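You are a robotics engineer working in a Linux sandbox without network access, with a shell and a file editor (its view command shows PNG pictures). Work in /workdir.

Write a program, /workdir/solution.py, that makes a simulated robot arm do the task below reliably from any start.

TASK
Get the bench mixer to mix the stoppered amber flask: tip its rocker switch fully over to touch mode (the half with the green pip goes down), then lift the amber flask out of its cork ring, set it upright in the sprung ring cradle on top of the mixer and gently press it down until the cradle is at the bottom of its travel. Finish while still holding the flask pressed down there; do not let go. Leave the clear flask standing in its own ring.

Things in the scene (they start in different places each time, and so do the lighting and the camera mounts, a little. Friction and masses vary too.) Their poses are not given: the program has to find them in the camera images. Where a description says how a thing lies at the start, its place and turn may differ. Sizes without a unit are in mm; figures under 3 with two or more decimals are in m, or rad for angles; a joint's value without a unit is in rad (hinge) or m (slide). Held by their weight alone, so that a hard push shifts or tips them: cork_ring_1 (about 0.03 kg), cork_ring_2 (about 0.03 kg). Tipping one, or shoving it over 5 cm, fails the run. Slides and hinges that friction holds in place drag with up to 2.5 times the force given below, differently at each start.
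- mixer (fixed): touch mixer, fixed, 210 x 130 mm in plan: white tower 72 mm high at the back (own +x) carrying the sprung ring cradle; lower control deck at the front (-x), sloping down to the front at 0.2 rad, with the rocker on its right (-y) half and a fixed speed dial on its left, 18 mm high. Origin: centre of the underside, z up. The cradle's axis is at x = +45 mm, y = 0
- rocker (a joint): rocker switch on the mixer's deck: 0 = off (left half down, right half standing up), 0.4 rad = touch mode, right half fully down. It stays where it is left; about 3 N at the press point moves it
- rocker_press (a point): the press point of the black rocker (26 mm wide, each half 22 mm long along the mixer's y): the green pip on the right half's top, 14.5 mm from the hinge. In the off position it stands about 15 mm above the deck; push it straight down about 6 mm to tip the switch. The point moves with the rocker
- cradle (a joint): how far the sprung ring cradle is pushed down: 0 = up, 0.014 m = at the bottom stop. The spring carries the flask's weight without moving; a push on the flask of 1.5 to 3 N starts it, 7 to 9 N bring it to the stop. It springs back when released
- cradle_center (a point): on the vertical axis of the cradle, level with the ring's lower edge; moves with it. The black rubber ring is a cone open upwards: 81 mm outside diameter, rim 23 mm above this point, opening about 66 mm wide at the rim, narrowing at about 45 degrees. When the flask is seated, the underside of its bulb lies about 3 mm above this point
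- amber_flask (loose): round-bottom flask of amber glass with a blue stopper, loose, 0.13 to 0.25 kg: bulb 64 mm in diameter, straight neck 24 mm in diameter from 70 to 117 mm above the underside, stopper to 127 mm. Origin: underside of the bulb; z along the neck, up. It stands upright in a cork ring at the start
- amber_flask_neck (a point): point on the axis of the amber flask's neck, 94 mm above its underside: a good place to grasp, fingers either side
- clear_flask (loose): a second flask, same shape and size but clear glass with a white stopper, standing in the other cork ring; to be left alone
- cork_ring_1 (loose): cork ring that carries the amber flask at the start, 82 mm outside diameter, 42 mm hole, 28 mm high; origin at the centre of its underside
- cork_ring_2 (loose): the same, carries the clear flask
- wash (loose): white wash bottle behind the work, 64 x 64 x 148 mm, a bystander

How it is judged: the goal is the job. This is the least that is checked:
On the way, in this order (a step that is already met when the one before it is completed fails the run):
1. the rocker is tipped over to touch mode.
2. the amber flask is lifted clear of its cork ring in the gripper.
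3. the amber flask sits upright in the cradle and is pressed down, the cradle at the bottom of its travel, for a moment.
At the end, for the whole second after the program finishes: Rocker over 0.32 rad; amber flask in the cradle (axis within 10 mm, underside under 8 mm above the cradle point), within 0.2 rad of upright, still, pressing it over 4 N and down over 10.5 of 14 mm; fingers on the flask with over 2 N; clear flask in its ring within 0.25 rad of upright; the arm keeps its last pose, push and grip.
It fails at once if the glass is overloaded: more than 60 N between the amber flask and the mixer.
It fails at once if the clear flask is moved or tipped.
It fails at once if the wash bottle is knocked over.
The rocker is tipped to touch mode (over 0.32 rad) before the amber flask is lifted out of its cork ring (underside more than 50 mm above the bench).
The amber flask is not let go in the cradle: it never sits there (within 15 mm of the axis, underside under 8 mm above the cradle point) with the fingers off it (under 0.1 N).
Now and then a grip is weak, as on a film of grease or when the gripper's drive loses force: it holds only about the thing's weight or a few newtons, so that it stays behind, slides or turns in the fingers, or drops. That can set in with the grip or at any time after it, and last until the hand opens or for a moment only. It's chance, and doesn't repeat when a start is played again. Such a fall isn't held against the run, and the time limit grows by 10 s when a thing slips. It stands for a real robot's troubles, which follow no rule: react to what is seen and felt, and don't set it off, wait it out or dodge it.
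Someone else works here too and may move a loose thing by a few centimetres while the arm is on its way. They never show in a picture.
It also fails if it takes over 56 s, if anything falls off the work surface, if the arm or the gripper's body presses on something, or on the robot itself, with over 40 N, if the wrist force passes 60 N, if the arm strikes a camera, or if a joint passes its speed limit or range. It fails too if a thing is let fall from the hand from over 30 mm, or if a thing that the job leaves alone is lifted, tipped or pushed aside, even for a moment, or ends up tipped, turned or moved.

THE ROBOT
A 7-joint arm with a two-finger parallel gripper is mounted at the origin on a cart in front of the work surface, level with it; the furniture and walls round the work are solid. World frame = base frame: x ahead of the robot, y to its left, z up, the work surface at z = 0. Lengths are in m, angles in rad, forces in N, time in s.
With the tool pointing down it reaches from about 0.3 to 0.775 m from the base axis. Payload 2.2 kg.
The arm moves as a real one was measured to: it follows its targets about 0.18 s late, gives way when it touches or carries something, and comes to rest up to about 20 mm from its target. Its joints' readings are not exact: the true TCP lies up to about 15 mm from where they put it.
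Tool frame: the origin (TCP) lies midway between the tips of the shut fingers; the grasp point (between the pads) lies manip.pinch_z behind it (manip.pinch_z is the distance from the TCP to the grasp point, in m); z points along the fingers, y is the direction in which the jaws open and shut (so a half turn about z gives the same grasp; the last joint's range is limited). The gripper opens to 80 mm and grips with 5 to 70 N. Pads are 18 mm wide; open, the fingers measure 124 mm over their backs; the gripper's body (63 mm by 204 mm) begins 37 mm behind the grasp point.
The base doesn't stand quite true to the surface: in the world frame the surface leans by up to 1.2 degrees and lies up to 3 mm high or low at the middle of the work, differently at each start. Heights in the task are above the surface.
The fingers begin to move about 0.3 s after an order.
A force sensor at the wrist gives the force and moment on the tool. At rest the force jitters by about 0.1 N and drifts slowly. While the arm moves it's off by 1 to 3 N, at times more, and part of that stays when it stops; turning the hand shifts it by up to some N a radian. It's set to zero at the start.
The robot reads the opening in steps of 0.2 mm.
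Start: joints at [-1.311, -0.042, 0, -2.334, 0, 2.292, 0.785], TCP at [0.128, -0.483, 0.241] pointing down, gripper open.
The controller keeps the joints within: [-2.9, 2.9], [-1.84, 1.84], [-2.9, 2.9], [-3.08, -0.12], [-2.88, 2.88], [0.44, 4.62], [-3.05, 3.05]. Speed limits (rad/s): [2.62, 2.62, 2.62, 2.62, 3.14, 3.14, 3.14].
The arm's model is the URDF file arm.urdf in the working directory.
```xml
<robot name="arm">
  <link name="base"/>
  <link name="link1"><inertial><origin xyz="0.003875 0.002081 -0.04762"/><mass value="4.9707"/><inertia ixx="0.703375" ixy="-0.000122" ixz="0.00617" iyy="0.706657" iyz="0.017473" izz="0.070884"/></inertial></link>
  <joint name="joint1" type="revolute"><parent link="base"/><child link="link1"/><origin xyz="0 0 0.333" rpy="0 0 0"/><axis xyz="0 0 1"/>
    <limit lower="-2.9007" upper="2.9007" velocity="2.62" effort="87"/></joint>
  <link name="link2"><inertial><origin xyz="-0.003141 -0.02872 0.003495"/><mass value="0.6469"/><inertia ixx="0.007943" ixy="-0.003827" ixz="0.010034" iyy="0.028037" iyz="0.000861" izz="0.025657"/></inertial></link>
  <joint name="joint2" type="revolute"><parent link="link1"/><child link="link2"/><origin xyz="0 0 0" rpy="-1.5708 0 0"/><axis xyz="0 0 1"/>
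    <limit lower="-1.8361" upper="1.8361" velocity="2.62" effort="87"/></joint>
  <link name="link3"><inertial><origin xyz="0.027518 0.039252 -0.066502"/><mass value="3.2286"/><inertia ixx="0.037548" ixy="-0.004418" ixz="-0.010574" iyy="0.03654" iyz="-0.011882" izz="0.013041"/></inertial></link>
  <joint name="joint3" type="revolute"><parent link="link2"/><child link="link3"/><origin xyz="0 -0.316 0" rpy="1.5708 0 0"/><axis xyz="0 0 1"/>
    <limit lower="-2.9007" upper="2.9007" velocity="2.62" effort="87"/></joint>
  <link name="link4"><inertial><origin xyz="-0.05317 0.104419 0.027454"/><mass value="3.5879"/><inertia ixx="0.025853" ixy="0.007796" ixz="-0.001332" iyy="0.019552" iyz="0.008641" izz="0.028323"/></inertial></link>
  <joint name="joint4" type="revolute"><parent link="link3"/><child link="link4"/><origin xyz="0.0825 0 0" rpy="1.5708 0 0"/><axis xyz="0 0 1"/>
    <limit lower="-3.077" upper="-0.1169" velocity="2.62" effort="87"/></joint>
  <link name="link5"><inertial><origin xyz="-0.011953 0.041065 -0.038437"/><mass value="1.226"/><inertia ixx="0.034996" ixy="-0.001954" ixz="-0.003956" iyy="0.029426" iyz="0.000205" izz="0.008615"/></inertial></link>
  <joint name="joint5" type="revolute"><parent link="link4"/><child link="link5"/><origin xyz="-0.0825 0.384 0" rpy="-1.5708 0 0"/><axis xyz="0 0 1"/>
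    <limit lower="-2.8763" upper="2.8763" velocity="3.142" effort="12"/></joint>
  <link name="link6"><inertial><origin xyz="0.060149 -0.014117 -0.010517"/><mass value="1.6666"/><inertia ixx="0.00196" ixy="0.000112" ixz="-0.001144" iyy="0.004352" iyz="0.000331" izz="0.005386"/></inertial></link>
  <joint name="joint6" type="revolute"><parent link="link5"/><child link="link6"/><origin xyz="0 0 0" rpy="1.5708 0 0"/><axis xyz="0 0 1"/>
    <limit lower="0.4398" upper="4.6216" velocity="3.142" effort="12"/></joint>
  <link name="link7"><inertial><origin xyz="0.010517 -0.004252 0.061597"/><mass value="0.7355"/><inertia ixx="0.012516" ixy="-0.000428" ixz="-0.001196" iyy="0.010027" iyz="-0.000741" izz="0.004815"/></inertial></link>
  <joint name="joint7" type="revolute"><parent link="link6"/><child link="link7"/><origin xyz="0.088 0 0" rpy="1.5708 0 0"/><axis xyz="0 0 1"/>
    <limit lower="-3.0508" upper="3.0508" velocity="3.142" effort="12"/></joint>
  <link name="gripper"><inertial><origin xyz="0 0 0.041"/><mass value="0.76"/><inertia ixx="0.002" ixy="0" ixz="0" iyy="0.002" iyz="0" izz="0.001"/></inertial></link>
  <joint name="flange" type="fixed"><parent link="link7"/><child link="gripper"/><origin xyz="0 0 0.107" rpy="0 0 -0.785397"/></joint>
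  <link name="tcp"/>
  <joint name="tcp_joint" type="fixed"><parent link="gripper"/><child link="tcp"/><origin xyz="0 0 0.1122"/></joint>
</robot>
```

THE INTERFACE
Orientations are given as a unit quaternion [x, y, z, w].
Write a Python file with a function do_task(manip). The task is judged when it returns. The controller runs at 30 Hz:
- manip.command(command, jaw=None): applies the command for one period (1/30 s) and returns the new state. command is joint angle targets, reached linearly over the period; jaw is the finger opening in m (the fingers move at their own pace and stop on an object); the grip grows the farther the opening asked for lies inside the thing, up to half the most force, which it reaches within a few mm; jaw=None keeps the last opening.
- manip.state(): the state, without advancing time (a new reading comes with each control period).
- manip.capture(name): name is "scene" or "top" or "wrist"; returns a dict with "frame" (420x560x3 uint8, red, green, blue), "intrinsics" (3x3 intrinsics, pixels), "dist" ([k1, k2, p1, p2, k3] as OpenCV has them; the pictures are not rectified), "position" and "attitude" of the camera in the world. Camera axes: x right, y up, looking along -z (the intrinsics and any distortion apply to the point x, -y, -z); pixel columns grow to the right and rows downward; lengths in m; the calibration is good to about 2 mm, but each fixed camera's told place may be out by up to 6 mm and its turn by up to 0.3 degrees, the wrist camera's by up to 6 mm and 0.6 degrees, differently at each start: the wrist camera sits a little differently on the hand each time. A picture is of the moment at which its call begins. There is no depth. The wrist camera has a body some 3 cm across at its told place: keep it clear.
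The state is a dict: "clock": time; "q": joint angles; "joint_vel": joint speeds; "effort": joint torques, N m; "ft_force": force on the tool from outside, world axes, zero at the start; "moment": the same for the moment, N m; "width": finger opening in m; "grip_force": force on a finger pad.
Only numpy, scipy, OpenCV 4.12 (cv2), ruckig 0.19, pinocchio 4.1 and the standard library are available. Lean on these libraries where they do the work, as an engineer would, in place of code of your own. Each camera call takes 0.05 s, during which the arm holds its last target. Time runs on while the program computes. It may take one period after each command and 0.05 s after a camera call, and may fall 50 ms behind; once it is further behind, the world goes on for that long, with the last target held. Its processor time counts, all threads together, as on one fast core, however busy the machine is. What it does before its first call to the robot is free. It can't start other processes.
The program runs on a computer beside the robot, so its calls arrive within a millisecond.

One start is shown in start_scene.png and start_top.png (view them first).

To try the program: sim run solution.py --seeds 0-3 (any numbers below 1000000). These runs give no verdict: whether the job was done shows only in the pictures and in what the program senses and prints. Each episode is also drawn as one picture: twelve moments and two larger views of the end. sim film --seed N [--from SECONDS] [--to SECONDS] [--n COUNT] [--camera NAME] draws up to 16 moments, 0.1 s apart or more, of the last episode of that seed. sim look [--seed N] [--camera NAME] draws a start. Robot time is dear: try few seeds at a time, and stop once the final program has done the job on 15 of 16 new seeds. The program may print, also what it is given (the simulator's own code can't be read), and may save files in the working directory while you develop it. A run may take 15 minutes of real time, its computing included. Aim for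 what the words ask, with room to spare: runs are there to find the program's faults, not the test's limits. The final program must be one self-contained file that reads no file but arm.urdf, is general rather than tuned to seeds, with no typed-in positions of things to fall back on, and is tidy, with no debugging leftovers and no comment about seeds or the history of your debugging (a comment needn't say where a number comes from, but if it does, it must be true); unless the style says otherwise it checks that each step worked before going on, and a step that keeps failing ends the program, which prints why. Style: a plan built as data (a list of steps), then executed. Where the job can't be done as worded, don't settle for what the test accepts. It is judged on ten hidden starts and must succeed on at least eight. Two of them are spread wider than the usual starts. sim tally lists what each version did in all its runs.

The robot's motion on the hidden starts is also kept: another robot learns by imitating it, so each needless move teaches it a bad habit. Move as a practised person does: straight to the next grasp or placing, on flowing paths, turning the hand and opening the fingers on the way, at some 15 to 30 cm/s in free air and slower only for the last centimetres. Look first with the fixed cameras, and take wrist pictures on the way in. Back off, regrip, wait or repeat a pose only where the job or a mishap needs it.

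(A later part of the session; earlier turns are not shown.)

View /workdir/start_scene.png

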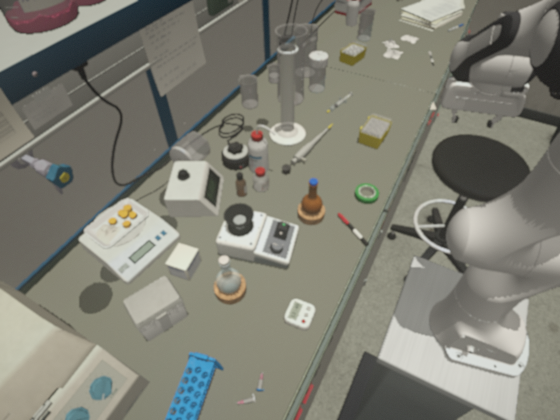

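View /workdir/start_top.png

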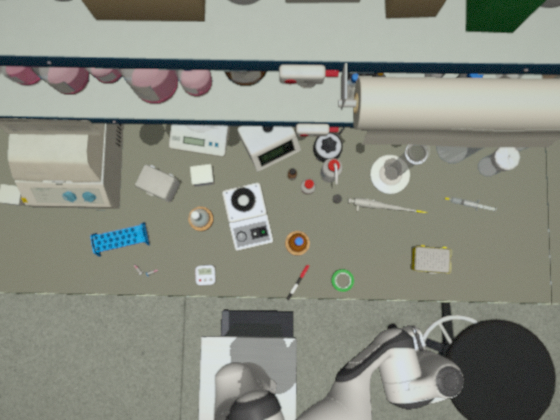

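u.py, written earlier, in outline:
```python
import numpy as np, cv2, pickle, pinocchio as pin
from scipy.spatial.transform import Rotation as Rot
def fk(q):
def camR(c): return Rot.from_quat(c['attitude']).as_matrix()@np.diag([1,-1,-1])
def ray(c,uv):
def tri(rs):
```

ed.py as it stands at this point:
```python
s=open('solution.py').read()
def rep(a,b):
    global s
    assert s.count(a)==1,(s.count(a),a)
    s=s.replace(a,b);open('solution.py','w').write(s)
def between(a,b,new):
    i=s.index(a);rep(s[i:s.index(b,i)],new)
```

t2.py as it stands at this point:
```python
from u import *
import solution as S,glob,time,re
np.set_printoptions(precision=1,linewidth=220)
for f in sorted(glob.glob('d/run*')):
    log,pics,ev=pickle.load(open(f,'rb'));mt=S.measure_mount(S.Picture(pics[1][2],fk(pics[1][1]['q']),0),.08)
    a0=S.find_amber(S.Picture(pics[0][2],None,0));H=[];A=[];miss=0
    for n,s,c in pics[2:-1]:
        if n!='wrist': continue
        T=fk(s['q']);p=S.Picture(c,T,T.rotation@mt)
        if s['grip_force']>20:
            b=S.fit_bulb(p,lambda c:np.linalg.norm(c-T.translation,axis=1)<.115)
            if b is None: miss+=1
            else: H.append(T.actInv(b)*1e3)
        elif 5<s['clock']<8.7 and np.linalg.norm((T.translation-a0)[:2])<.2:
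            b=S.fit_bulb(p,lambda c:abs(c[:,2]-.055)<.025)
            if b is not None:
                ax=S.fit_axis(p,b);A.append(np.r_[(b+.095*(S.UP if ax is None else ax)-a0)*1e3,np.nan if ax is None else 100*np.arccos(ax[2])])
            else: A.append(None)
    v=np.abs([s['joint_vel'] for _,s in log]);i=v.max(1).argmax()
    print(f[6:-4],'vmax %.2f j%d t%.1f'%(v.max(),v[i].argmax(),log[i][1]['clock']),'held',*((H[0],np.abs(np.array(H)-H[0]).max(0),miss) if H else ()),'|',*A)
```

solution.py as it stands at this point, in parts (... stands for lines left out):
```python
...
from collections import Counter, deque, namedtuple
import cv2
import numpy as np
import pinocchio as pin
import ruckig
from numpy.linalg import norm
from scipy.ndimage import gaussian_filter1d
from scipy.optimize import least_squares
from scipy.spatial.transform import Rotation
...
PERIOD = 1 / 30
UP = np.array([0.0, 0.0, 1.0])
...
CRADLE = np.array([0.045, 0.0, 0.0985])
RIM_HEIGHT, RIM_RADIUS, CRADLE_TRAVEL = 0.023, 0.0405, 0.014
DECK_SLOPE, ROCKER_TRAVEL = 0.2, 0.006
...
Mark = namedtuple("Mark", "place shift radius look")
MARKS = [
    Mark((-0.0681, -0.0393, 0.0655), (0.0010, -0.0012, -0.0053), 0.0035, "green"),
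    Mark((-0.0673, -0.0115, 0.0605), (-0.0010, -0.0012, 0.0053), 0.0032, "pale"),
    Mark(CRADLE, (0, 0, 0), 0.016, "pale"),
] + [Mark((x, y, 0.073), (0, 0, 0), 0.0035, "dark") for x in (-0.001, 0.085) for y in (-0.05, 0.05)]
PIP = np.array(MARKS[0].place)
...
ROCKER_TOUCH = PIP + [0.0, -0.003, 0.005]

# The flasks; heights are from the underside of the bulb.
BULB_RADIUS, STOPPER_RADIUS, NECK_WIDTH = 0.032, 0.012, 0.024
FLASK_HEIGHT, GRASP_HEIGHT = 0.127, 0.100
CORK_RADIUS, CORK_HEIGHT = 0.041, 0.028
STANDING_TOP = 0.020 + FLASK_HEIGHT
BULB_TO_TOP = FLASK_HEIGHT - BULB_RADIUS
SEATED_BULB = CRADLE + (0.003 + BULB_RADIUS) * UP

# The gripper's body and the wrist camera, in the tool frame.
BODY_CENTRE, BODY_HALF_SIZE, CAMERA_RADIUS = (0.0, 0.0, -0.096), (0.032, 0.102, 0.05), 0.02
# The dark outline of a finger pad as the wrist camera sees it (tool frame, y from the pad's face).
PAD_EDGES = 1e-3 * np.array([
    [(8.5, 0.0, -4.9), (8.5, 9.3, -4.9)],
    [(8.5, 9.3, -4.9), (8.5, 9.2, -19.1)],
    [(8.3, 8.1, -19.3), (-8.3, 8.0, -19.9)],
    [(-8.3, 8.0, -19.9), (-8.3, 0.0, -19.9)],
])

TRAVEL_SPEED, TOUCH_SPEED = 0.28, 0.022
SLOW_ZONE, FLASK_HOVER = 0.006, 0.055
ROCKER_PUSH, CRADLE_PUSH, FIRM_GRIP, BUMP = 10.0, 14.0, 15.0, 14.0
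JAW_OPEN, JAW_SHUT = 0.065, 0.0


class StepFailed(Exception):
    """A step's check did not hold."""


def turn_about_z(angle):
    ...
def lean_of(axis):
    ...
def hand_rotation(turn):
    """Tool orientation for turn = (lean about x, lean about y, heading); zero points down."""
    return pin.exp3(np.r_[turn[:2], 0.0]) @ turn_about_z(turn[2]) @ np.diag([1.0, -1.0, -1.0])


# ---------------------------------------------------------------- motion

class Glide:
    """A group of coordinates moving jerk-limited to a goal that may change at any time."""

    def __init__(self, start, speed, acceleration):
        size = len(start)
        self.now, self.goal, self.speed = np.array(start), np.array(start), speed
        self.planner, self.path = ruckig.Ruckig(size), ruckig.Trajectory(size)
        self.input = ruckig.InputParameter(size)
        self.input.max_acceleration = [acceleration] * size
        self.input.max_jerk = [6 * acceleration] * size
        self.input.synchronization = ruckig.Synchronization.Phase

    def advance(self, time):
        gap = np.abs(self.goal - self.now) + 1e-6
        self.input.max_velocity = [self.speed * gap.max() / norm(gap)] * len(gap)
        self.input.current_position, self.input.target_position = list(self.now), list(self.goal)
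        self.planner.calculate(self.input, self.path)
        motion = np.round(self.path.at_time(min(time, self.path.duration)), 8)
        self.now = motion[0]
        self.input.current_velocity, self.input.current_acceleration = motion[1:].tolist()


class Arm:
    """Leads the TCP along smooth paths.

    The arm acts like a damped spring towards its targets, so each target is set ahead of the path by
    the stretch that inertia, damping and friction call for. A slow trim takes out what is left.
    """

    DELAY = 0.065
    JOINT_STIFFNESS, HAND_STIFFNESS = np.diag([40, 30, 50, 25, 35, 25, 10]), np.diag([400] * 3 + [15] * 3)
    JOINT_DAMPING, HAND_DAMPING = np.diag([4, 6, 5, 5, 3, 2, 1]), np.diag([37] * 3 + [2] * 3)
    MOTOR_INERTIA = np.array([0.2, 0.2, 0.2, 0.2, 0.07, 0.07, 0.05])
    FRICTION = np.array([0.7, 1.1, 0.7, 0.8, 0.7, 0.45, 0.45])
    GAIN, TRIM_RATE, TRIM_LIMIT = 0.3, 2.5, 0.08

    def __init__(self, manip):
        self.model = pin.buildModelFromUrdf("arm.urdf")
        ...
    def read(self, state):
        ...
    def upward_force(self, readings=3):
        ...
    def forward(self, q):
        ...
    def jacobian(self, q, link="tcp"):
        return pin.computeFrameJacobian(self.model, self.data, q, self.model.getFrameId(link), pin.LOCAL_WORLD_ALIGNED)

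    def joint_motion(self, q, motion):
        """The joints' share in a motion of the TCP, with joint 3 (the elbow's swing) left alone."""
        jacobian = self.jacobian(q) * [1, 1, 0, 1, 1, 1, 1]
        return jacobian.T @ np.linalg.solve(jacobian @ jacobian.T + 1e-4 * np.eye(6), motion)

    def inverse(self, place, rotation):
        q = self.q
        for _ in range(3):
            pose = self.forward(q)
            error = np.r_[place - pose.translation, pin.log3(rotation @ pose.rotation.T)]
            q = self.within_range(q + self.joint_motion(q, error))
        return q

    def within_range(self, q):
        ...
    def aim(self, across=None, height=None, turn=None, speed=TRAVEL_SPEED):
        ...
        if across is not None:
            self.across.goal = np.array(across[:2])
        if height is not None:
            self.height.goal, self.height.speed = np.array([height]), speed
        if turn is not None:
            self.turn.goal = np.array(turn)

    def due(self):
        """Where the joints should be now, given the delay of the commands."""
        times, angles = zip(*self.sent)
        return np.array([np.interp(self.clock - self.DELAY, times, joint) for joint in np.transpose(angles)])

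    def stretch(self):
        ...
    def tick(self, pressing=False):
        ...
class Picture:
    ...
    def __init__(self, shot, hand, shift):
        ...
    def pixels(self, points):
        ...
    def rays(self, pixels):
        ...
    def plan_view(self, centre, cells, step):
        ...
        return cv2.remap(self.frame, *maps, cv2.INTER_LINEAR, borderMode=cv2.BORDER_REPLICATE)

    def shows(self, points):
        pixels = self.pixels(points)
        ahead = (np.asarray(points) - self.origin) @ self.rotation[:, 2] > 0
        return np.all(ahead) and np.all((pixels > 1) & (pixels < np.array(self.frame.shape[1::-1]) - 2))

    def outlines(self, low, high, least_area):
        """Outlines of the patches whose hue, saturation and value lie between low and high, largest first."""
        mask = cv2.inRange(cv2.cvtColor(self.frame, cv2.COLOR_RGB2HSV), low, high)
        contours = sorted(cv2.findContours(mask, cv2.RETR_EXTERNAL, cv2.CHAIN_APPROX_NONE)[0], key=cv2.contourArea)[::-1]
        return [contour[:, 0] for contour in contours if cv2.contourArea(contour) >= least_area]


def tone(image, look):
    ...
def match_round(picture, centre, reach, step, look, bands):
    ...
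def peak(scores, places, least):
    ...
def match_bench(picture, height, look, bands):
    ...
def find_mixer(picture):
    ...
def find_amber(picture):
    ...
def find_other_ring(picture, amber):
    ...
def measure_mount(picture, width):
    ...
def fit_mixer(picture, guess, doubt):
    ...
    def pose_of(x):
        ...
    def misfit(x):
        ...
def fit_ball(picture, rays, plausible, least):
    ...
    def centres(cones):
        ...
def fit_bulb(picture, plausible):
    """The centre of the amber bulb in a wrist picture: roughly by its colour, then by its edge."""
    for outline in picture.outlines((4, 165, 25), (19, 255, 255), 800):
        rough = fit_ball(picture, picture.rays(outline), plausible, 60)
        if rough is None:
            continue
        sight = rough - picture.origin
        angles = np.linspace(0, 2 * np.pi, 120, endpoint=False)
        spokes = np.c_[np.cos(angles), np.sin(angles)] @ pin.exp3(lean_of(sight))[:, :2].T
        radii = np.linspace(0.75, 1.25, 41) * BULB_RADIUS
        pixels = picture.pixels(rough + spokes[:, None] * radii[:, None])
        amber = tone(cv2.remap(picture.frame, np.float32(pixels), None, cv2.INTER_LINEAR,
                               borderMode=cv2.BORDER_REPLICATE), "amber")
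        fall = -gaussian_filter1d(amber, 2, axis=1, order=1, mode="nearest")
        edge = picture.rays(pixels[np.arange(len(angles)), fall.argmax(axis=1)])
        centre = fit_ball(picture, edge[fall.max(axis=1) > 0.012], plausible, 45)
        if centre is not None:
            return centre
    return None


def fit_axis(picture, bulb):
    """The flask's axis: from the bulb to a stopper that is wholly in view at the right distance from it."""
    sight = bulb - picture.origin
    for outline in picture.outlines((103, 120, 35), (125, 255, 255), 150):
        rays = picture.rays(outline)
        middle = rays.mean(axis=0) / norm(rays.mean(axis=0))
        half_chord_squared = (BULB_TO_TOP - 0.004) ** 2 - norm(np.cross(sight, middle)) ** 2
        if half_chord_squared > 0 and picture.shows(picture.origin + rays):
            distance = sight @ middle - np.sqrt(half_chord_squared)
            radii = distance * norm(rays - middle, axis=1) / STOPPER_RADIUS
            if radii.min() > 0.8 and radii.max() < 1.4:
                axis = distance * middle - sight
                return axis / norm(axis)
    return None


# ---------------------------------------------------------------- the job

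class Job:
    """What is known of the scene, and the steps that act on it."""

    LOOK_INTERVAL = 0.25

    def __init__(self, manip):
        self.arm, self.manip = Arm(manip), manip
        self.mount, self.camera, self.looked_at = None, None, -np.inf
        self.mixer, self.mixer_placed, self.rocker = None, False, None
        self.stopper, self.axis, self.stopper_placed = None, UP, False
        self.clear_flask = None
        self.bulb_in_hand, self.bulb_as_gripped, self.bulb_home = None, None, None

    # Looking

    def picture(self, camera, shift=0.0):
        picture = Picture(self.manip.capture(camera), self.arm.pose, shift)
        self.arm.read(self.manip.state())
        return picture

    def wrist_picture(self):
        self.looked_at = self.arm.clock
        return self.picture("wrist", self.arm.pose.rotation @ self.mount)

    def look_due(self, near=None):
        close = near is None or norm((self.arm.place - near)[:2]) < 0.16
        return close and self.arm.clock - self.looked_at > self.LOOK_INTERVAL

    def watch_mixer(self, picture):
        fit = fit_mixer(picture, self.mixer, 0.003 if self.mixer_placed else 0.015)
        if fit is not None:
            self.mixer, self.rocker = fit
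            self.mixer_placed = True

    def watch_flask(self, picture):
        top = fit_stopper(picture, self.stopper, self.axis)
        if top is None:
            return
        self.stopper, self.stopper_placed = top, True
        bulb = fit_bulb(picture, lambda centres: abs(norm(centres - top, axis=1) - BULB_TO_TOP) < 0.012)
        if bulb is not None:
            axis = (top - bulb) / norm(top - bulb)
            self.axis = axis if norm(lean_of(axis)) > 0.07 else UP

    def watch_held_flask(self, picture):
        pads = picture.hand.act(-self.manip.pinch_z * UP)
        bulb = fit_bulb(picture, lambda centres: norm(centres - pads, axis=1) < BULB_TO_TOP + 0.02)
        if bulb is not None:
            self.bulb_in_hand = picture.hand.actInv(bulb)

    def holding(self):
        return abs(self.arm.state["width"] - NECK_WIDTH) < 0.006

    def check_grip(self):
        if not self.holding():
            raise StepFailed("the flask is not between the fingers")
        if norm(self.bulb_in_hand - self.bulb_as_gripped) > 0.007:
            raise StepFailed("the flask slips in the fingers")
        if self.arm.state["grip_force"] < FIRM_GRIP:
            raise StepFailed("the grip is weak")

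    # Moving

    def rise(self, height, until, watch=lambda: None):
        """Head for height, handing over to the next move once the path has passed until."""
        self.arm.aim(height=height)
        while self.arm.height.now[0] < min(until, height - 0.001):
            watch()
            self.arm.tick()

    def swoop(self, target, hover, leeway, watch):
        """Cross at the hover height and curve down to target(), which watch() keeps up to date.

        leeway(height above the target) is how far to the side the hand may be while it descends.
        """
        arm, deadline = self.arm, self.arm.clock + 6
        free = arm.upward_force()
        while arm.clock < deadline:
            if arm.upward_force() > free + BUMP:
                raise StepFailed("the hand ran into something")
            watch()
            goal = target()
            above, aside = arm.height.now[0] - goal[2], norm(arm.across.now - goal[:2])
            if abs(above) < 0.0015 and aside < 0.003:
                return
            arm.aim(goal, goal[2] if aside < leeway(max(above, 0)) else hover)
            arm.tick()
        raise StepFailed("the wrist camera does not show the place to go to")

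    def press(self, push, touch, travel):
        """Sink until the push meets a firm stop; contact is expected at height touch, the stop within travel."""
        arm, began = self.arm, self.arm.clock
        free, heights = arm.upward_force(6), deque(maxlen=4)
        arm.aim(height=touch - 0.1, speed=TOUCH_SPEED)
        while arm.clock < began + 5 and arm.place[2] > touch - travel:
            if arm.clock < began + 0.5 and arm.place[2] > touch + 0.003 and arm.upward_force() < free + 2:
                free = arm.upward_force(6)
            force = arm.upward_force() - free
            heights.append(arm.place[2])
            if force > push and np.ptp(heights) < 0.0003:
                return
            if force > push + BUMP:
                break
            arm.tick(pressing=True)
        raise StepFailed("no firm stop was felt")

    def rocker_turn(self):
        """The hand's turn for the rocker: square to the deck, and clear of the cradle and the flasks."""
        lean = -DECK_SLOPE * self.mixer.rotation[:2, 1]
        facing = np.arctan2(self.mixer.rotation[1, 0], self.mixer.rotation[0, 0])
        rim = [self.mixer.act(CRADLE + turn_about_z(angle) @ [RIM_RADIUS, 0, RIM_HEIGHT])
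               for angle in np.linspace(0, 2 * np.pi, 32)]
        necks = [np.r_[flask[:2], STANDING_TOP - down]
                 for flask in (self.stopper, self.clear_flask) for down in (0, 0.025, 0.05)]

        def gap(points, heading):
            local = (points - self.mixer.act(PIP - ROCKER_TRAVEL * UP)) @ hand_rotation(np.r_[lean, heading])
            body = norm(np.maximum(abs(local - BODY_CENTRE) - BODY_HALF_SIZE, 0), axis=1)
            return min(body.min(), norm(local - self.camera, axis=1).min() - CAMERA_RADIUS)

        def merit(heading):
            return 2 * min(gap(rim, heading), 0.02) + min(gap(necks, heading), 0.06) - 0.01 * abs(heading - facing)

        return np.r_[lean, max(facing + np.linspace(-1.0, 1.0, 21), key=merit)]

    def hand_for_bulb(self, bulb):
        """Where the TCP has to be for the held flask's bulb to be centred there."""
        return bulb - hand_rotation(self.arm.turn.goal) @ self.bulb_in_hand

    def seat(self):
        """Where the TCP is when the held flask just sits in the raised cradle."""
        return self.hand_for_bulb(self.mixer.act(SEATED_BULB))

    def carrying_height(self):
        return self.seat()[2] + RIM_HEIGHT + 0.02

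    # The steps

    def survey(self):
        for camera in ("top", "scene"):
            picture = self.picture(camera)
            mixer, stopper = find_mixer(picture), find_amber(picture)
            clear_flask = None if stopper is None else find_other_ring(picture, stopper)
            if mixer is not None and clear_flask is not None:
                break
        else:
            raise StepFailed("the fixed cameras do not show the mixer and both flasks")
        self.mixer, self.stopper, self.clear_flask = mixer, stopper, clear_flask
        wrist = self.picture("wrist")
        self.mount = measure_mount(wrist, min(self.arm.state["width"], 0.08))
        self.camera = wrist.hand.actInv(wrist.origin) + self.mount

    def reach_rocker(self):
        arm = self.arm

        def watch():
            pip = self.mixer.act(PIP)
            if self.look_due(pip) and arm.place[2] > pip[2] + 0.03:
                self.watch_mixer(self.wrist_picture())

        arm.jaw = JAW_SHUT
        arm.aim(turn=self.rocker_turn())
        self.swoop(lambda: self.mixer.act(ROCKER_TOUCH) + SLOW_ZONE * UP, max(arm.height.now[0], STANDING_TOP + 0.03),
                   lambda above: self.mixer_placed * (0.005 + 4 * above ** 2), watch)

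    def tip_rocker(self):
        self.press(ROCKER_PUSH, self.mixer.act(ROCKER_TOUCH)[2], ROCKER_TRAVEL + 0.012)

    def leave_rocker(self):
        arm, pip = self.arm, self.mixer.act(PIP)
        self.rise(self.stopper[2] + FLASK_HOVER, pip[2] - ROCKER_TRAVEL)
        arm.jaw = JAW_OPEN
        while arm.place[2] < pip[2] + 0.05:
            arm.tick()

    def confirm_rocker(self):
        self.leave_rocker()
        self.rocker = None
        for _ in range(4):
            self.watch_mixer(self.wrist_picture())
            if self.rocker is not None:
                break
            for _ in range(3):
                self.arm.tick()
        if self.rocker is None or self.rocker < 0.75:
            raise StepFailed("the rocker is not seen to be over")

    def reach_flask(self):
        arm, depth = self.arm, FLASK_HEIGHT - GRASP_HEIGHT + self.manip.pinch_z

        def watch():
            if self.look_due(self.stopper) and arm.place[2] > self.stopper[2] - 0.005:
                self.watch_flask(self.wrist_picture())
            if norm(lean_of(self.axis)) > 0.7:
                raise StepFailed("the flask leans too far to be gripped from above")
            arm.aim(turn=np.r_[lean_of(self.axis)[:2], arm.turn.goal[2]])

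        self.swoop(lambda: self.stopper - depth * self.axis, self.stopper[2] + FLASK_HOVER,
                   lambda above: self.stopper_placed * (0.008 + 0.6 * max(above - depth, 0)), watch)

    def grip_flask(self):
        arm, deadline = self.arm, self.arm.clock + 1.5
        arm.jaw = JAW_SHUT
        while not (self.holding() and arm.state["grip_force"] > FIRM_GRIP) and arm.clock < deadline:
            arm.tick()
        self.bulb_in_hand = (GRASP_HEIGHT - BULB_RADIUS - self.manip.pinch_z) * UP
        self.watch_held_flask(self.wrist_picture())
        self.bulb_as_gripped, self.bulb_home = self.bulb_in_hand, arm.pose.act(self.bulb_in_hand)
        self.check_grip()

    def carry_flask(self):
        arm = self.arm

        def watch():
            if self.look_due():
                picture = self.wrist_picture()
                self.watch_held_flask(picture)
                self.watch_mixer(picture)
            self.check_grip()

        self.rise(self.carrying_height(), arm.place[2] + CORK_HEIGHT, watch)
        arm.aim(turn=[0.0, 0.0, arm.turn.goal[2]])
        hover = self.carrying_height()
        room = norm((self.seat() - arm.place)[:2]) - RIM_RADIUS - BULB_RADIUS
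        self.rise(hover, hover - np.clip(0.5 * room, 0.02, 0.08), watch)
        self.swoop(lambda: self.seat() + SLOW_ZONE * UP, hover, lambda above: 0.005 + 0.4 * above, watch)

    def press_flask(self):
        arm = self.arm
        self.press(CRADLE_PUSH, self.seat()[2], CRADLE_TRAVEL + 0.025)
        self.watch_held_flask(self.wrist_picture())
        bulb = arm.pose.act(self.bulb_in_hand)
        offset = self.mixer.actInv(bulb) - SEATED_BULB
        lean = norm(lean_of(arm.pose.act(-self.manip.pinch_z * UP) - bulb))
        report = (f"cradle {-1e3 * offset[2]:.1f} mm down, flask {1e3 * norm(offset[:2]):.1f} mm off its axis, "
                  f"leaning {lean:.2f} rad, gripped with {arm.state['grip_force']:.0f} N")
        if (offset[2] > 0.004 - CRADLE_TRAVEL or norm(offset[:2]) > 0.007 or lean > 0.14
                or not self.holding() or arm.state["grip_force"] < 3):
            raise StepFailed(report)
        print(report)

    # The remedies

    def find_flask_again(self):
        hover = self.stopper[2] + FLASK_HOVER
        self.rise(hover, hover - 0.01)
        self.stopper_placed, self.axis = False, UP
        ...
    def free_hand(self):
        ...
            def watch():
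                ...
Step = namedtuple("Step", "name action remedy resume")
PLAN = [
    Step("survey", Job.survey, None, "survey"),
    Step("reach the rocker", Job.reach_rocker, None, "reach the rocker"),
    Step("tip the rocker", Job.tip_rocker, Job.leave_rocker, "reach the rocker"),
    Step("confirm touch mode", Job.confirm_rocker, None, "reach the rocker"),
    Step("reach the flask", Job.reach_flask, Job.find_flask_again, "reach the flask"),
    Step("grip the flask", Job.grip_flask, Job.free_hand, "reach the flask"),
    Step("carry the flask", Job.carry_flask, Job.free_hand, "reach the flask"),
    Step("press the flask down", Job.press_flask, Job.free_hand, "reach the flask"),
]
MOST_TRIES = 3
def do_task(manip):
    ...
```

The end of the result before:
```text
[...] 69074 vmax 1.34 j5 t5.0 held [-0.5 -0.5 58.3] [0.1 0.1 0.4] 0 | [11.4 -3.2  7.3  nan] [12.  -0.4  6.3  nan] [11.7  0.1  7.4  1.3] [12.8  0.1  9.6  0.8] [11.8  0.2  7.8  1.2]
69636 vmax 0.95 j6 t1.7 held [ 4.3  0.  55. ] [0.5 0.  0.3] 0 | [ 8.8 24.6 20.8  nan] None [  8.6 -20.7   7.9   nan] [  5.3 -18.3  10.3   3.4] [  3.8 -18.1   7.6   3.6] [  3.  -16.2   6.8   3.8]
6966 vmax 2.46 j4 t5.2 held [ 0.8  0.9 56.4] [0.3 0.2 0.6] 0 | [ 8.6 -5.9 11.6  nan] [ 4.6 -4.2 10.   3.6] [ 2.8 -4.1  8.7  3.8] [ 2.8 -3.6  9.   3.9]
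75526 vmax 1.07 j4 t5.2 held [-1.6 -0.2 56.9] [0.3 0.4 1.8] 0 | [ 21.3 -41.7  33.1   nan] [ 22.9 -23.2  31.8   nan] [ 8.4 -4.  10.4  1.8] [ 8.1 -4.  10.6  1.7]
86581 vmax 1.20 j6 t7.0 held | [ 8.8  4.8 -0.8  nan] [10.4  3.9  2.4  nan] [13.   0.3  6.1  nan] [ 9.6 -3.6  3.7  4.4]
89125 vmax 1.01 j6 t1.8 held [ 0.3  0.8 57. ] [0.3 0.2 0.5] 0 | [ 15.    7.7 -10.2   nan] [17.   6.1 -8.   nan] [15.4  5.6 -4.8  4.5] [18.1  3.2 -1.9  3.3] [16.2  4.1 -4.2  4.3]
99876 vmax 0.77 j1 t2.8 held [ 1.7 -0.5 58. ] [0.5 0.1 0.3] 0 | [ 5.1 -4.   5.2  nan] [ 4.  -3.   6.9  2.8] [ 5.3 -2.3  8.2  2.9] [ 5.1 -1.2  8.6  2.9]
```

```bash
cd /workdir; python3 - <<'E'
from u import *
import solution as S
O=[]
for k,ts in (('13854',(5.7,6.0)),('21670',(6.3,7.85)),('19128',(5.83,)),('75526',(6.5,)),('43757',(6.2,)),('40438',(10.1,))):
    log,pics,ev=pickle.load(open('d/run_%s.pkl'%k,'rb'))
    for t in ts:
        f=min(pics,key=lambda p:abs(p[1]['clock']-t))[2]['frame']
        g=lambda a:cv2.applyColorMap(np.uint8(np.clip(a,0,255)),cv2.COLORMAP_JET)
        O.append(cv2.resize(np.hstack([f[...,::-1],g(S.tone(f,'amber')*300)]),None,fx=.8,fy=.8))
cv2.imwrite('d/w.png',np.vstack([np.hstack(O[i:i+2]) for i in range(0,8,2)]))
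log=[l for l in pickle.load(open('d/run_6966.pkl','rb'))[0] if 2.5<l[1]['clock']<6.5]
t=np.array([s['clock'] for _,s in log]);P=np.array([fk(s['q']).translation for _,s in log])
plot('d/p.png',t,[('P',((P-P[30])*1e3).clip(-20,20)),('qerr',[q-s['q'] for q,s in log]),('qd',[s['joint_vel'] for _,s in log]),('F',[s['ft_force'] for _,s in log]),('q5 cmd, act',[(q[4],s['q'][4]) for q,s in log])])
E
```

View /workdir/d/w.png

View /workdir/d/p.png

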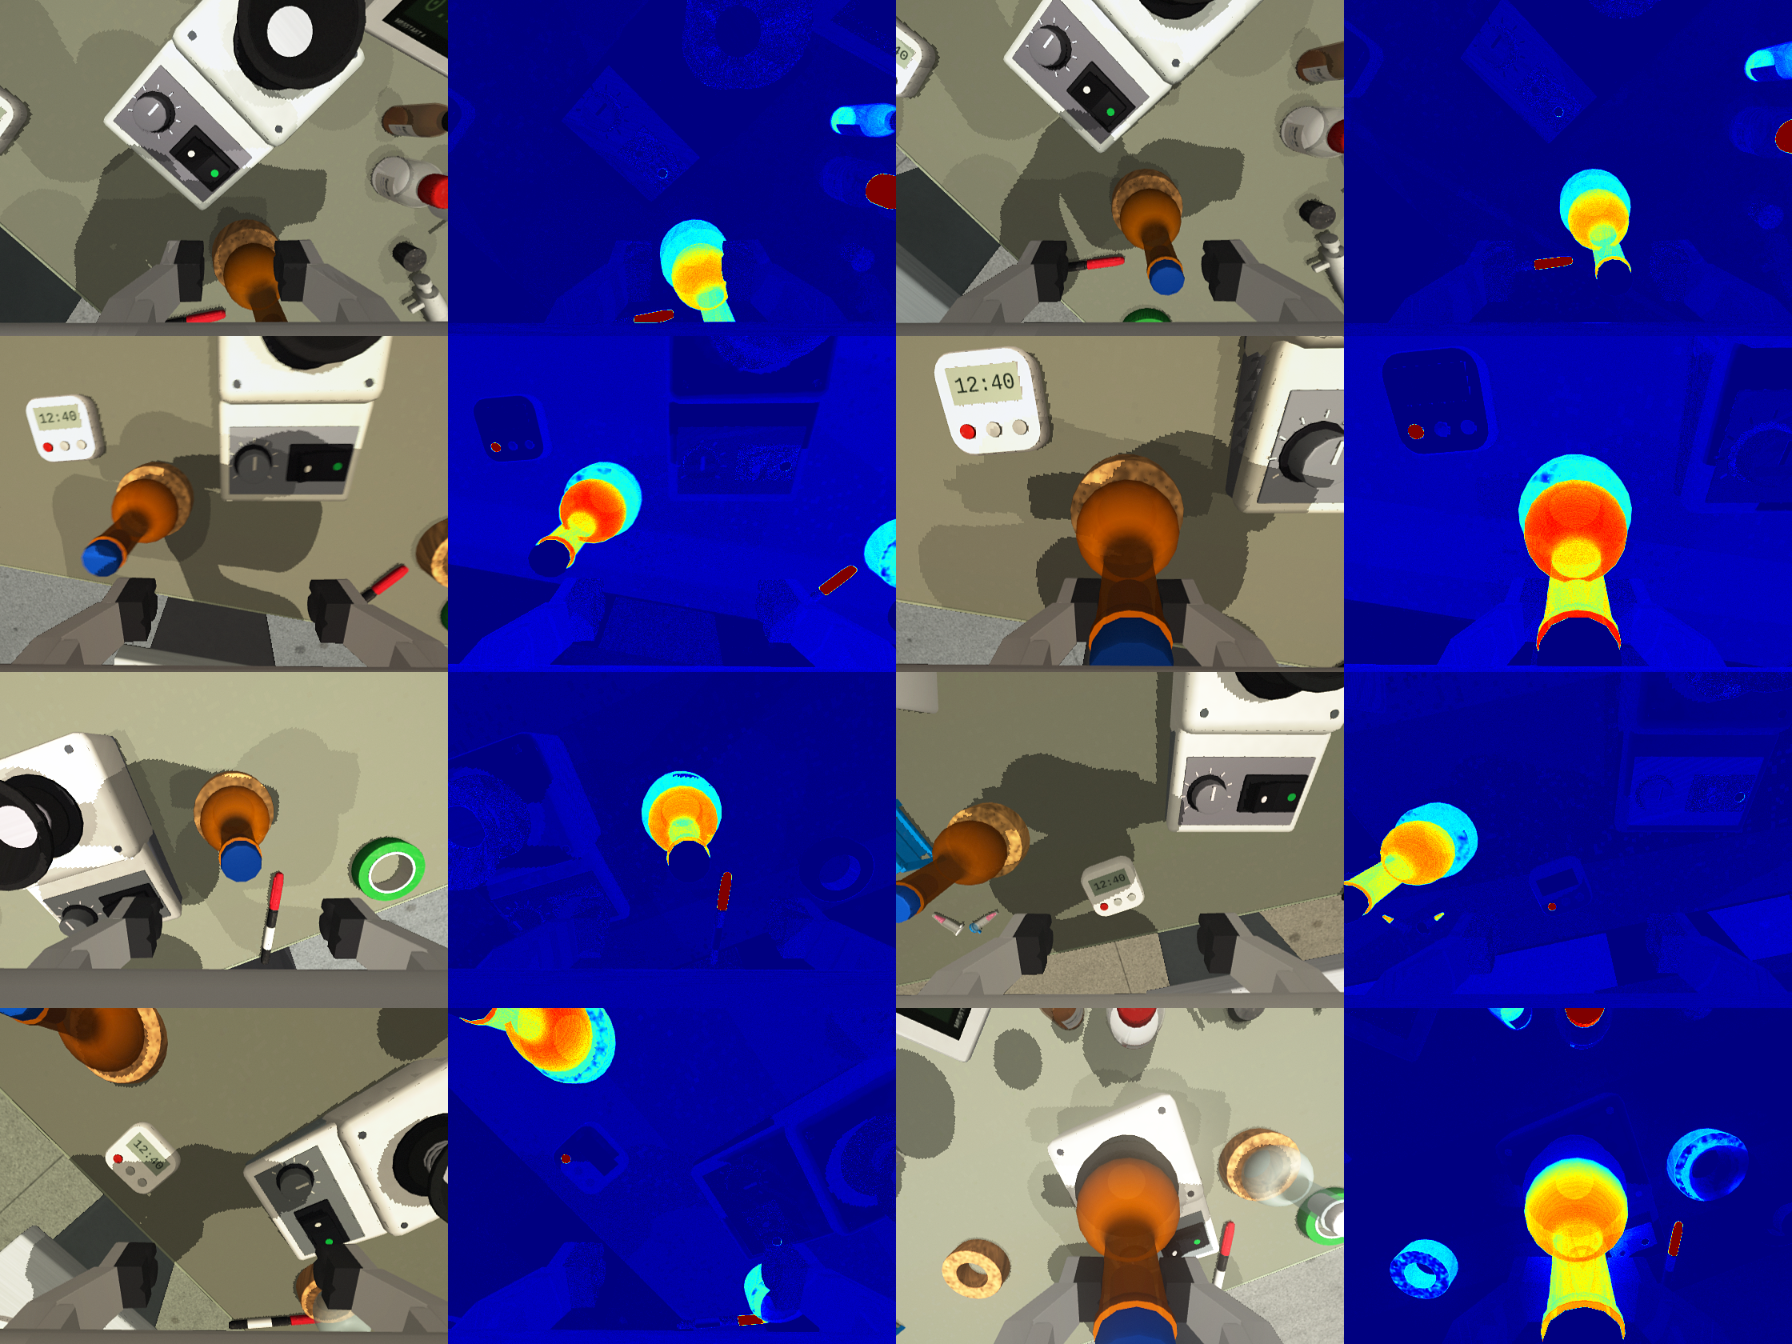

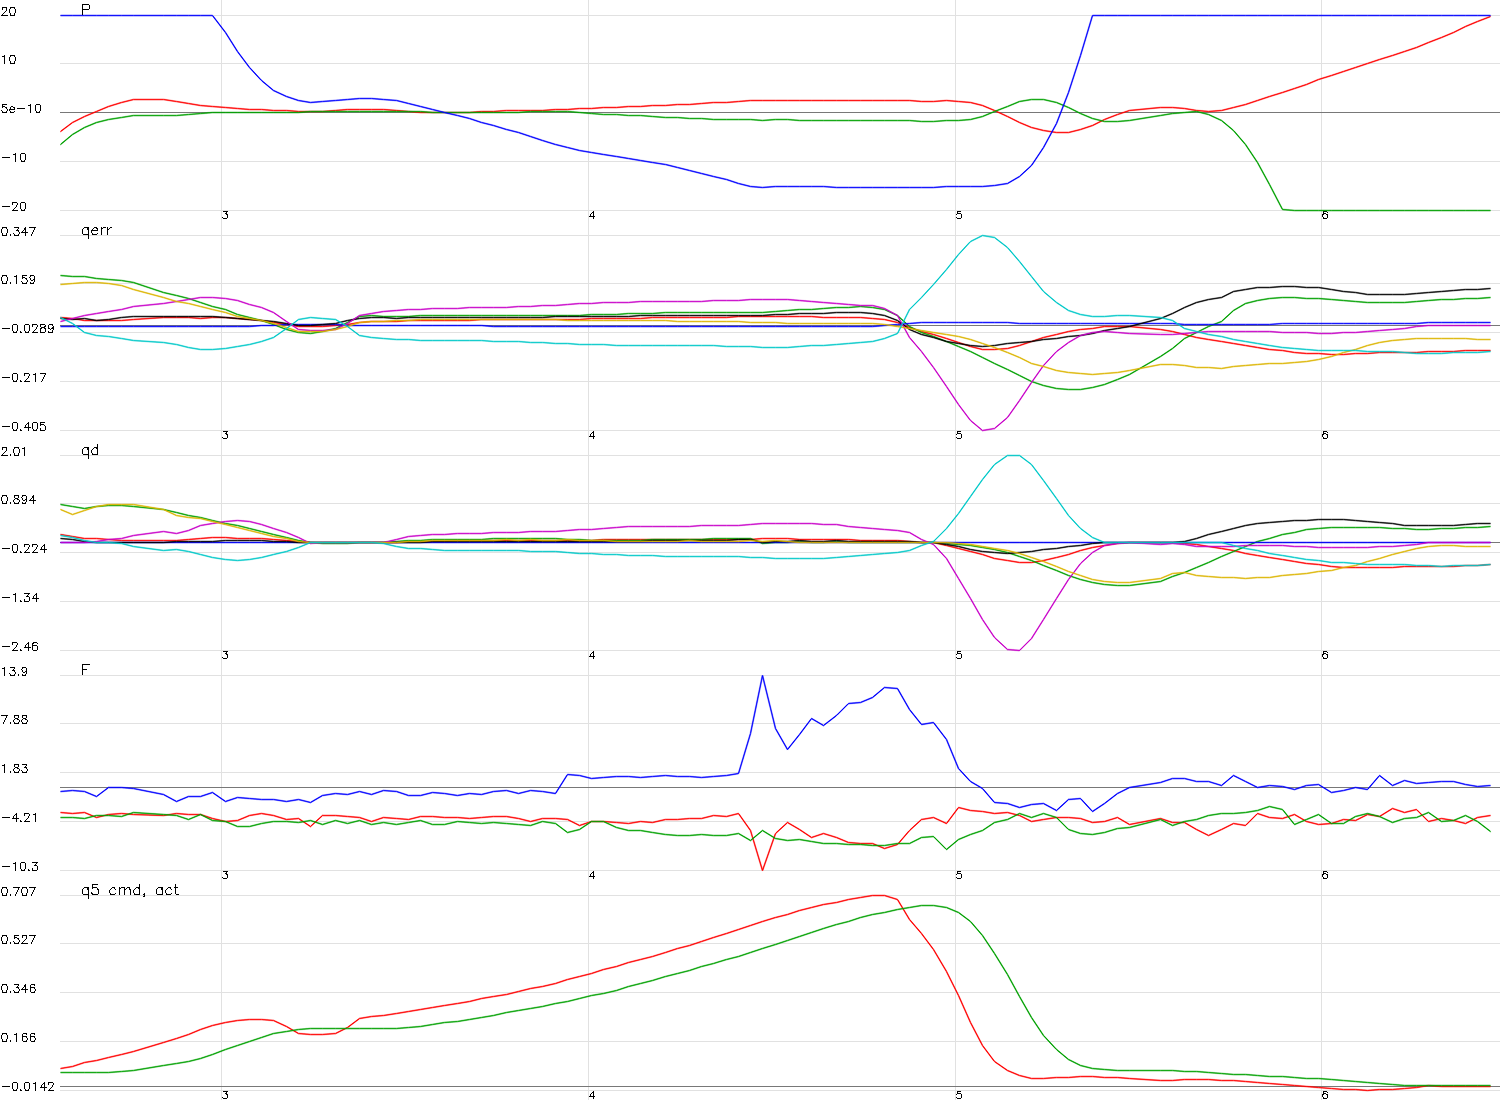

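```bash
cd /workdir; python3 - <<'E'
from ed import *
between('    def outlines(','        return [contour','''    def outlines(self, look, level, least_area):
        """Outlines of the patches whose tone is above level, largest first."""
        mask = np.uint8(tone(self.frame, look) > level)
        contours = cv2.findContours(mask, cv2.RETR_EXTERNAL, cv2.CHAIN_APPROX_NONE)[0]
        contours = sorted(contours, key=cv2.contourArea, reverse=True)
''')
rep('outlines((4, 165, 25), (19, 255, 255), 800)','outlines("amber", AMBER_LEVEL, 1200)')
rep('outlines((103, 120, 35), (125, 255, 255), 150)','outlines("blue", 0.45, 150)')
rep('''order=1, mode="nearest")
''','''order=1, mode="nearest")
        fall *= np.roll(amber, 4, axis=1) > AMBER_LEVEL
''')
rep('SEATED_BULB = CRADLE + (0.003 + BULB_RADIUS) * UP\n','SEATED_BULB = CRADLE + (0.003 + BULB_RADIUS) * UP\nAMBER_LEVEL = 0.47  # between the "amber" tone of cork and that of the glass\n')
between('''        """The joints' share''','    def inverse','''        """The joints' part in a motion of the TCP."""
        jacobian = self.jacobian(q) * self.SHARES
        return self.SHARES * (jacobian.T @ np.linalg.solve(jacobian @ jacobian.T + 1e-5 * np.eye(6), motion))

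''')
rep('''0.3, 2.5, 0.08
''','''0.3, 2.5, 0.08
    # Joints 3 and 5 are used sparingly, which keeps the elbow up and the forearm from rolling.
    SHARES = np.array([1.0, 1.0, 0.2, 1.0, 0.2, 1.0, 1.0])
''')
rep('''        self.stopper, self.axis, self.stopper_placed = None, UP, False
''','''        self.stopper, self.axis, self.flask_placed, self.flask_disturbed = None, UP, False, False
''')
between('    def watch_flask','    def watch_held_flask','''    def watch_flask(self, picture, reach=(0.1, 0.1, 0.03)):
        """Follow the standing flask. A marked lean is believed only once the flask has been disturbed."""
        expected = self.stopper - BULB_TO_TOP * self.axis
        bulb = fit_bulb(picture, lambda centres: np.all(abs(centres - expected) < reach, axis=1))
        if bulb is None:
            return
        axis = fit_axis(picture, bulb)
        if axis is not None and (self.flask_disturbed or norm(lean_of(axis)) < SLIGHT_LEAN):
            self.axis = axis
        self.stopper = bulb + BULB_TO_TOP * self.axis
        self.flask_placed |= axis is not None or not self.flask_disturbed

''')
rep('''        if norm(self.bulb_in_hand - self.bulb_as_gripped) > 0.007:
            raise StepFailed("the flask slips in the fingers")
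''','')
rep('JAW_OPEN, JAW_SHUT =','SLIGHT_LEAN, MOST_LEAN = 0.08, 0.7\nJAW_OPEN, JAW_SHUT =')
rep('''        return self.seat()[2] + RIM_HEIGHT + 0.02
''','''        """The TCP's height at which the held flask passes over the cradle's rim and the other flask."""
        return self.hand_for_bulb(self.mixer.act((STANDING_TOP + 0.01 + BULB_RADIUS) * UP))[2]
''')
between('        self.rocker = None\n        for _','    def reach_flask','''        self.rocker, deadline = None, self.arm.clock + 1
        while self.arm.clock < deadline:
            self.watch_mixer(self.wrist_picture())
            if self.rocker is not None and self.rocker > 0.8:
                return
            for _ in range(3):
                self.arm.tick()
        raise StepFailed("the rocker is not seen to be over")

''')
between('            if norm(lean_of(self.axis)) > 0.7','    def grip_flask','''            lean = lean_of(self.axis)[:2]
            if norm(lean) > MOST_LEAN:
                raise StepFailed("the flask has fallen over and cannot be gripped from above")
            arm.aim(turn=np.r_[lean * (norm(lean) > SLIGHT_LEAN), arm.turn.goal[2]])

        hover = self.stopper[2] + FLASK_HOVER
        self.rise(hover, self.stopper[2] - 0.01)
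        self.swoop(lambda: self.stopper - depth * self.axis, hover,
                   lambda above: self.flask_placed * (0.008 + 0.6 * max(above - depth, 0)), watch)

''')
rep('''        self.bulb_as_gripped, self.bulb_home = self.bulb_in_hand, arm.pose.act(self.bulb_in_hand)
''','''        self.bulb_home = arm.pose.act(self.bulb_in_hand)
''')
rep('self.bulb_in_hand, self.bulb_as_gripped, self.bulb_home = None, None, None','self.bulb_in_hand, self.bulb_home = None, None')
rep('''    def carry_flask(self):
        arm = self.arm
''','''    def carry_flask(self):
        arm, as_gripped = self.arm, self.bulb_in_hand
''')
rep('''                self.watch_mixer(picture)
            self.check_grip()
''','''                self.watch_mixer(picture)
            self.check_grip()
            slip = self.bulb_in_hand - as_gripped
            # Past halfway, the cradle is the nearest support for a flask that is sliding down.
            past_halfway = norm((self.seat() - arm.place)[:2]) < norm((self.bulb_home - arm.place)[:2])
            if norm(slip[:2] if past_halfway else slip) > 0.007:
                raise StepFailed("the flask slips in the fingers")
''')
rep('offset[2] > 0.004 - CRADLE_TRAVEL','offset[2] > 0.005 - CRADLE_TRAVEL')
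import ed
rep(ed.s[ed.s.index('    # The remedies'):],'''    # The steps after a mishap

    def put_flask_back(self):
        """Stand the flask, if it is still held, in its cork ring: the one place where it may be let go."""
        arm = self.arm

        def watch():
            if self.look_due():
                self.watch_held_flask(self.wrist_picture())
            if not self.holding():
                raise StepFailed("the flask has left the fingers")

        if self.holding():
            away = norm(self.hand_for_bulb(self.bulb_home)[:2] - arm.across.now) > 0.03
            hover = self.carrying_height() if away else arm.height.now[0]
            self.rise(hover, hover - 0.025)
            self.swoop(lambda: self.hand_for_bulb(self.bulb_home), hover, lambda above: 0.005 + 0.2 * above, watch)

    def open_hand(self):
        arm, deadline = self.arm, self.arm.clock + 2
        arm.jaw = JAW_OPEN
        arm.halt()
        while arm.state["width"] < JAW_OPEN - 0.015:
            if arm.clock > deadline:
                raise StepFailed("the fingers do not open")
            arm.tick()

    def find_flask_again(self):
        self.arm.halt()
        hover = max(self.stopper[2] + FLASK_HOVER, self.arm.height.now[0])
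        self.rise(hover, hover)
        self.flask_placed, self.flask_disturbed = False, True
        self.watch_flask(self.wrist_picture(), reach=(0.6, 0.6, 0.12))
        for camera in () if self.flask_placed else ("scene", "top"):
            stopper = find_amber(self.picture(camera))
            if stopper is not None:
                self.stopper, self.axis = stopper, UP
                break


# A step raises StepFailed if its check does not hold. Its remedy, a list of steps, then runs, and the
# plan resumes at the named step. A step without one is simply tried again.
Step = namedtuple("Step", "name action remedy resume", defaults=([], None))
BACK_OFF = [Step("leave the rocker", Job.leave_rocker)]
LOOK_AGAIN = [Step("find the flask again", Job.find_flask_again)]
FREE_HAND = [Step("put the flask back", Job.put_flask_back), Step("open the hand", Job.open_hand)] + LOOK_AGAIN
PLAN = [
    Step("survey the bench", Job.survey),
    Step("reach the rocker", Job.reach_rocker, BACK_OFF, "reach the rocker"),
    Step("tip the rocker", Job.tip_rocker, BACK_OFF, "reach the rocker"),
    Step("confirm touch mode", Job.confirm_rocker, [], "reach the rocker"),
    Step("reach the flask", Job.reach_flask, LOOK_AGAIN, "reach the flask"),
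    Step("grip the flask", Job.grip_flask, FREE_HAND, "reach the flask"),
    Step("carry the flask to the cradle", Job.carry_flask, FREE_HAND, "reach the flask"),
    Step("press the flask down", Job.press_flask, FREE_HAND, "reach the flask"),
]
MOST_TRIES = 3


def do_task(manip):
    job, failures, steps = Job(manip), Counter(), list(PLAN)
    while steps:
        step = steps[0]
        try:
            step.action(job)
            steps.pop(0)
        except StepFailed as reason:
            print(f"Could not {step.name}: {reason}.")
            failures[step.name] += 1
            if failures[step.name] == MOST_TRIES:
                print(f"Giving up after {MOST_TRIES} tries.")
                return
            if step.resume:
                steps = step.remedy + PLAN[[planned.name for planned in PLAN].index(step.resume):]
    print("Done: holding the amber flask pressed down.")
''')
rep('''    def due(self):''','''    def halt(self):
        """Aim for where the present motion can come to rest."""
        for glide in self.glides:
            velocity = np.array(glide.input.current_velocity)
            glide.goal = glide.now + velocity * (abs(velocity).max() / glide.input.max_acceleration[0] + 1 / 6) / 2

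    def due(self):''')
rep('min(gap(necks, heading), 0.06)','min(gap(necks, heading), 0.045)')
E
sed -i 's/A.append(np.r_\[(b+.095\*(S.UP if ax is None else ax)-a0)\*1e3,np.nan if ax is None else 100\*np.arccos(ax\[2\])\])/A.append(np.r_[(b+.095*S.UP-a0)*1e3,np.nan if ax is None else 68*(T.rotation.T@ax)[:2]].round())/; s/else: H.append(T.actInv(b)\*1e3)/else:\n                if not H: A.append(("grip",((b+.095*S.UP-a0)*1e3).round().tolist()))\n                H.append(T.actInv(b)*1e3)/' t2.py; python3 t2.py | sed 's/vmax.*held//; s/\. / /g; s/  */ /g'
cat > t3.py <<'E'
from u import *
import solution as S
class Id:
    def __init__(s): s.q=np.array([-1.311,-0.042,0,-2.334,0,2.292,.785]);s.t=0
    def state(s): return dict(clock=s.t,q=s.q,ft_force=np.zeros(3))
    def command(s,c,jaw=None): s.q=a.due();s.t+=1/30;Q.append(a.q);return s.state()
for x in (.34,.38,.43,.56):
  for y,yaw,h,fy in ((-.18,.45,1,.4),(.08,-.45,-1,-.42),(0,.45,0,.3)):
    Q=[];a=S.Arm(Id());l=-.2*np.array([-np.sin(yaw),np.cos(yaw)])
    for T,g in ((2.5,([x,y],None,np.r_[l,yaw+h])),(1.5,(None,.045)),(.5,(None,.2)),(2,([.36,fy],None,[0,0,yaw+h])),(1,(None,.11)),(.6,(None,.25)),(2,([x+.11,y+.04],)),(1,(None,.16))):
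        a.aim(*g)
        for _ in range(int(T*30)): a.tick()
    Q=np.array(Q);print(x,y,(abs(np.diff(Q,axis=0)).max(0)*30).round(2),abs(Q).max(0).round(2))
E
python3 t3.py
```

```text
13854 [-0.2 0.6 57.4] [0.6 0.4 0.7] 0 | None [ 10 -10 4 nan] [ 9 -11 3 3 1.] [ 8 -11 4 1 -2.] [ 7 -10 4 1 -2.] ('grip', [7.0, -9.0, 4.0])
19128 [ 1 -1.2 57.7] [0.1 0 0.1] 0 | [ 11 -10 3 6 -1.] [ 9 -11 3 -2 0.] [ 8 -11 2 -1 0.] ('grip', [8.0, -9.0, 2.0])
21670 [ 2 1 56.] [0.8 0.8 2.3] 0 | [ 5 1 -2 nan] [ 7 -2 0 nan] [ 8 -2 0 -1 -2.] [10 -1 3 -0 -0.] [10 -0 3 2 3.] ('grip', [9.0, 1.0, 4.0])
21817 [ 0.6 -0.2 54 ] [2.1 1 3 ] 0 | None [ 2 -4 -1 0 -2.] [ 3 -3 3 -0 -1.] [ 3 -3 2 -0 -1.] ('grip', [2.0, -2.0, 4.0])
30135 [ 1.3 0.9 58.1] [0.6 0.2 0.9] 0 | [10 -7 3 nan] [10 -7 3 -3 -1.] [11 -7 5 -3 -0.] [10 -7 4 -3 0.] ('grip', [9.0, -6.0, 4.0])
38347 [-0.1 -0.5 55.6] [0.8 0.1 0.4] 0 | [ 5 -8 10 nan] [ 2 -10 9 1 -1.] [ 1 -10 8 -0 -1.] [ -0 -10 7 -1 -2.] ('grip', [0.0, -8.0, 8.0])
40438 [ 0.3 0.4 55.7] [2.3 1.1 4.7] 0 | [12 2 3 nan] [13 3 4 -2 -1.] [14 2 6 -2 -0.] [13 3 6 -2 -0.] ('grip', [12.0, 4.0, 6.0])
43757 [ 1.9 0.6 56.2] [0.3 0.3 0.4] 0 | [17 -5 7 nan] [18 -4 9 -2 -1.] [18 -3 11 -2 -1.] [17 -3 11 -2 -1.] ('grip', [16.0, -2.0, 10.0])
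49372 [-0.1 1.7 56.4] [2.4 1.3 1.4] 0 | None [ 3 -16 11 nan] [ 1 -19 9 3 -2.] [ -1 -20 8 -1 -2.] [ -2 -20 7 -1 -3.] [ -2 -18 8 -1 -2.] ('grip', [-2.0, -17.0, 8.0])
49710 [-0.5 -0.4 57.1] [0.8 0.1 0.9] 0 | None [ 4 -11 7 nan] [ 3 -13 6 -0 -0.] [ 2 -14 5 -1 -1.] [ 1 -13 5 -1 -1.] ('grip', [1.0, -11.0, 6.0])
52483 [ 0.8 1.1 56.3] [2 0.1 2.4] 2 | None None [ 12 -18 6 nan] [ 11 -18 7 nan] [ 9 -19 5 1 -2.] [ 9 -19 5 1 -2.] [ 9 -18 6 1 -2.] ('grip', [9.0, -17.0, 6.0])
65998 [ 1.2 -1.5 55.7] [0.8 0.5 0.9] 0 | [ 9 -0 -0 nan] [10 -3 6 nan] [10 -8 7 -3 1.] [ 10 -10 8 -3 1.] [ 9 -9 7 -3 1.] ('grip', [7.0, -8.0, 9.0])
69074 [-0.5 -0.5 58.2] [0.1 0 0.3] 0 | [11 -2 6 nan] [12 -0 6 nan] [13 0 7 -0 -0.] [13 1 8 -1 0.] [13 1 8 -1 0.] ('grip', [11.0, 1.0, 8.0])
69636 [ 4.3 0 55 ] [0.4 0.1 0.4] 0 | [ 10 -14 12 nan] [ 10 -16 10 nan] [ 9 -21 8 nan] [ 8 -21 10 -2 -1.] [ 7 -20 8 -2 -2.] [ 6 -18 7 3 -3.] ('grip', [6.0, -18.0, 8.0])
6966 [ 0.8 0.9 56.2] [1.9 0.9 3.3] 3 | [ 9 -6 12 nan] [ 6 -7 11 -1 -2.] [ 4 -7 9 -1 -2.] [ 4 -7 9 -1 -3.] ('grip', [5.0, -6.0, 9.0])
75526 [-1.6 -0.2 56.9] [0.4 0.4 1.9] 0 | [ 8 -4 10 nan] [ 9 -3 10 -1 1.] [10 -3 10 -1 1.] [ 9 -3 11 -1 1.] ('grip', [8.0, -2.0, 11.0])
86581 | [ 7 8 -4 nan] [10 4 2 nan] [12 0 5 6 10.] [12 -1 3 10 17.]
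89125 [ 0.3 0.8 57.1] [0.4 0.2 0.4] 0 | [ 15 8 -10 nan] [ 17 6 -10 nan] [19 3 -4 -3 -1.] [21 2 -2 -3 -0.] [20 3 -4 -3 0.] ('grip', [19.0, 3.0, -1.0])
99876 [ 1.7 -0.5 58.1] [0.4 0.1 0.4] 0 | [ 5 -4 5 nan] [ 7 -3 7 -2 -1.] [ 8 -2 8 -2 -1.] [ 8 -0 8 -2 -1.] ('grip', [7.0, 1.0, 9.0])
0.34 -0.18 [0.85 1.06 0.61 0.62 2.3  0.95 1.85] [1.31 0.44 0.26 2.85 1.15 2.95 2.15]
0.34 0.08 [5.7  1.96 4.17 1.25 8.19 1.27 3.3 ] [1.31 0.97 0.92 3.03 1.56 3.03 3.  ]
0.34 0 [6.17 1.73 4.35 1.46 8.72 1.38 6.87] [1.31 0.78 0.64 3.03 1.68 3.1  1.06]
0.38 -0.18 [0.72 0.93 0.51 0.58 1.57 0.89 1.43] [1.31 0.34 0.16 2.77 0.95 2.97 1.95]
0.38 0.08 [1.78 1.28 1.11 0.83 4.22 1.13 2.83] [1.31 0.82 0.53 3.03 1.32 3.01 3.  ]
0.38 0 [1.58 1.17 0.95 0.65 4.02 1.27 3.18] [1.31 0.64 0.25 2.92 1.4  3.08 1.03]
0.43 -0.18 [0.66 0.8  0.42 0.51 1.26 0.82 1.37] [1.31 0.34 0.08 2.68 0.69 2.96 1.69]
0.43 0.08 [0.73 0.99 0.84 0.79 2.2  1.02 1.74] [1.31 0.68 0.36 2.97 0.99 3.04 3.  ]
0.43 0 [0.77 0.95 0.91 0.54 1.69 1.14 1.39] [1.31 0.52 0.19 2.83 0.81 3.12 1.03]
0.56 -0.18 [0.57 0.68 0.28 0.56 0.6  0.71 1.11] [1.31 0.59 0.09 2.46 0.3  2.82 1.28]
0.56 0.08 [0.61 0.67 0.45 0.7  0.92 0.79 0.96] [1.31 0.59 0.29 2.81 0.52 2.87 2.83]
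0.56 0 [0.68 0.65 0.29 0.78 0.58 0.89 0.8 ] [1.31 0.55 0.07 2.63 0.28 2.94 1.03]
```

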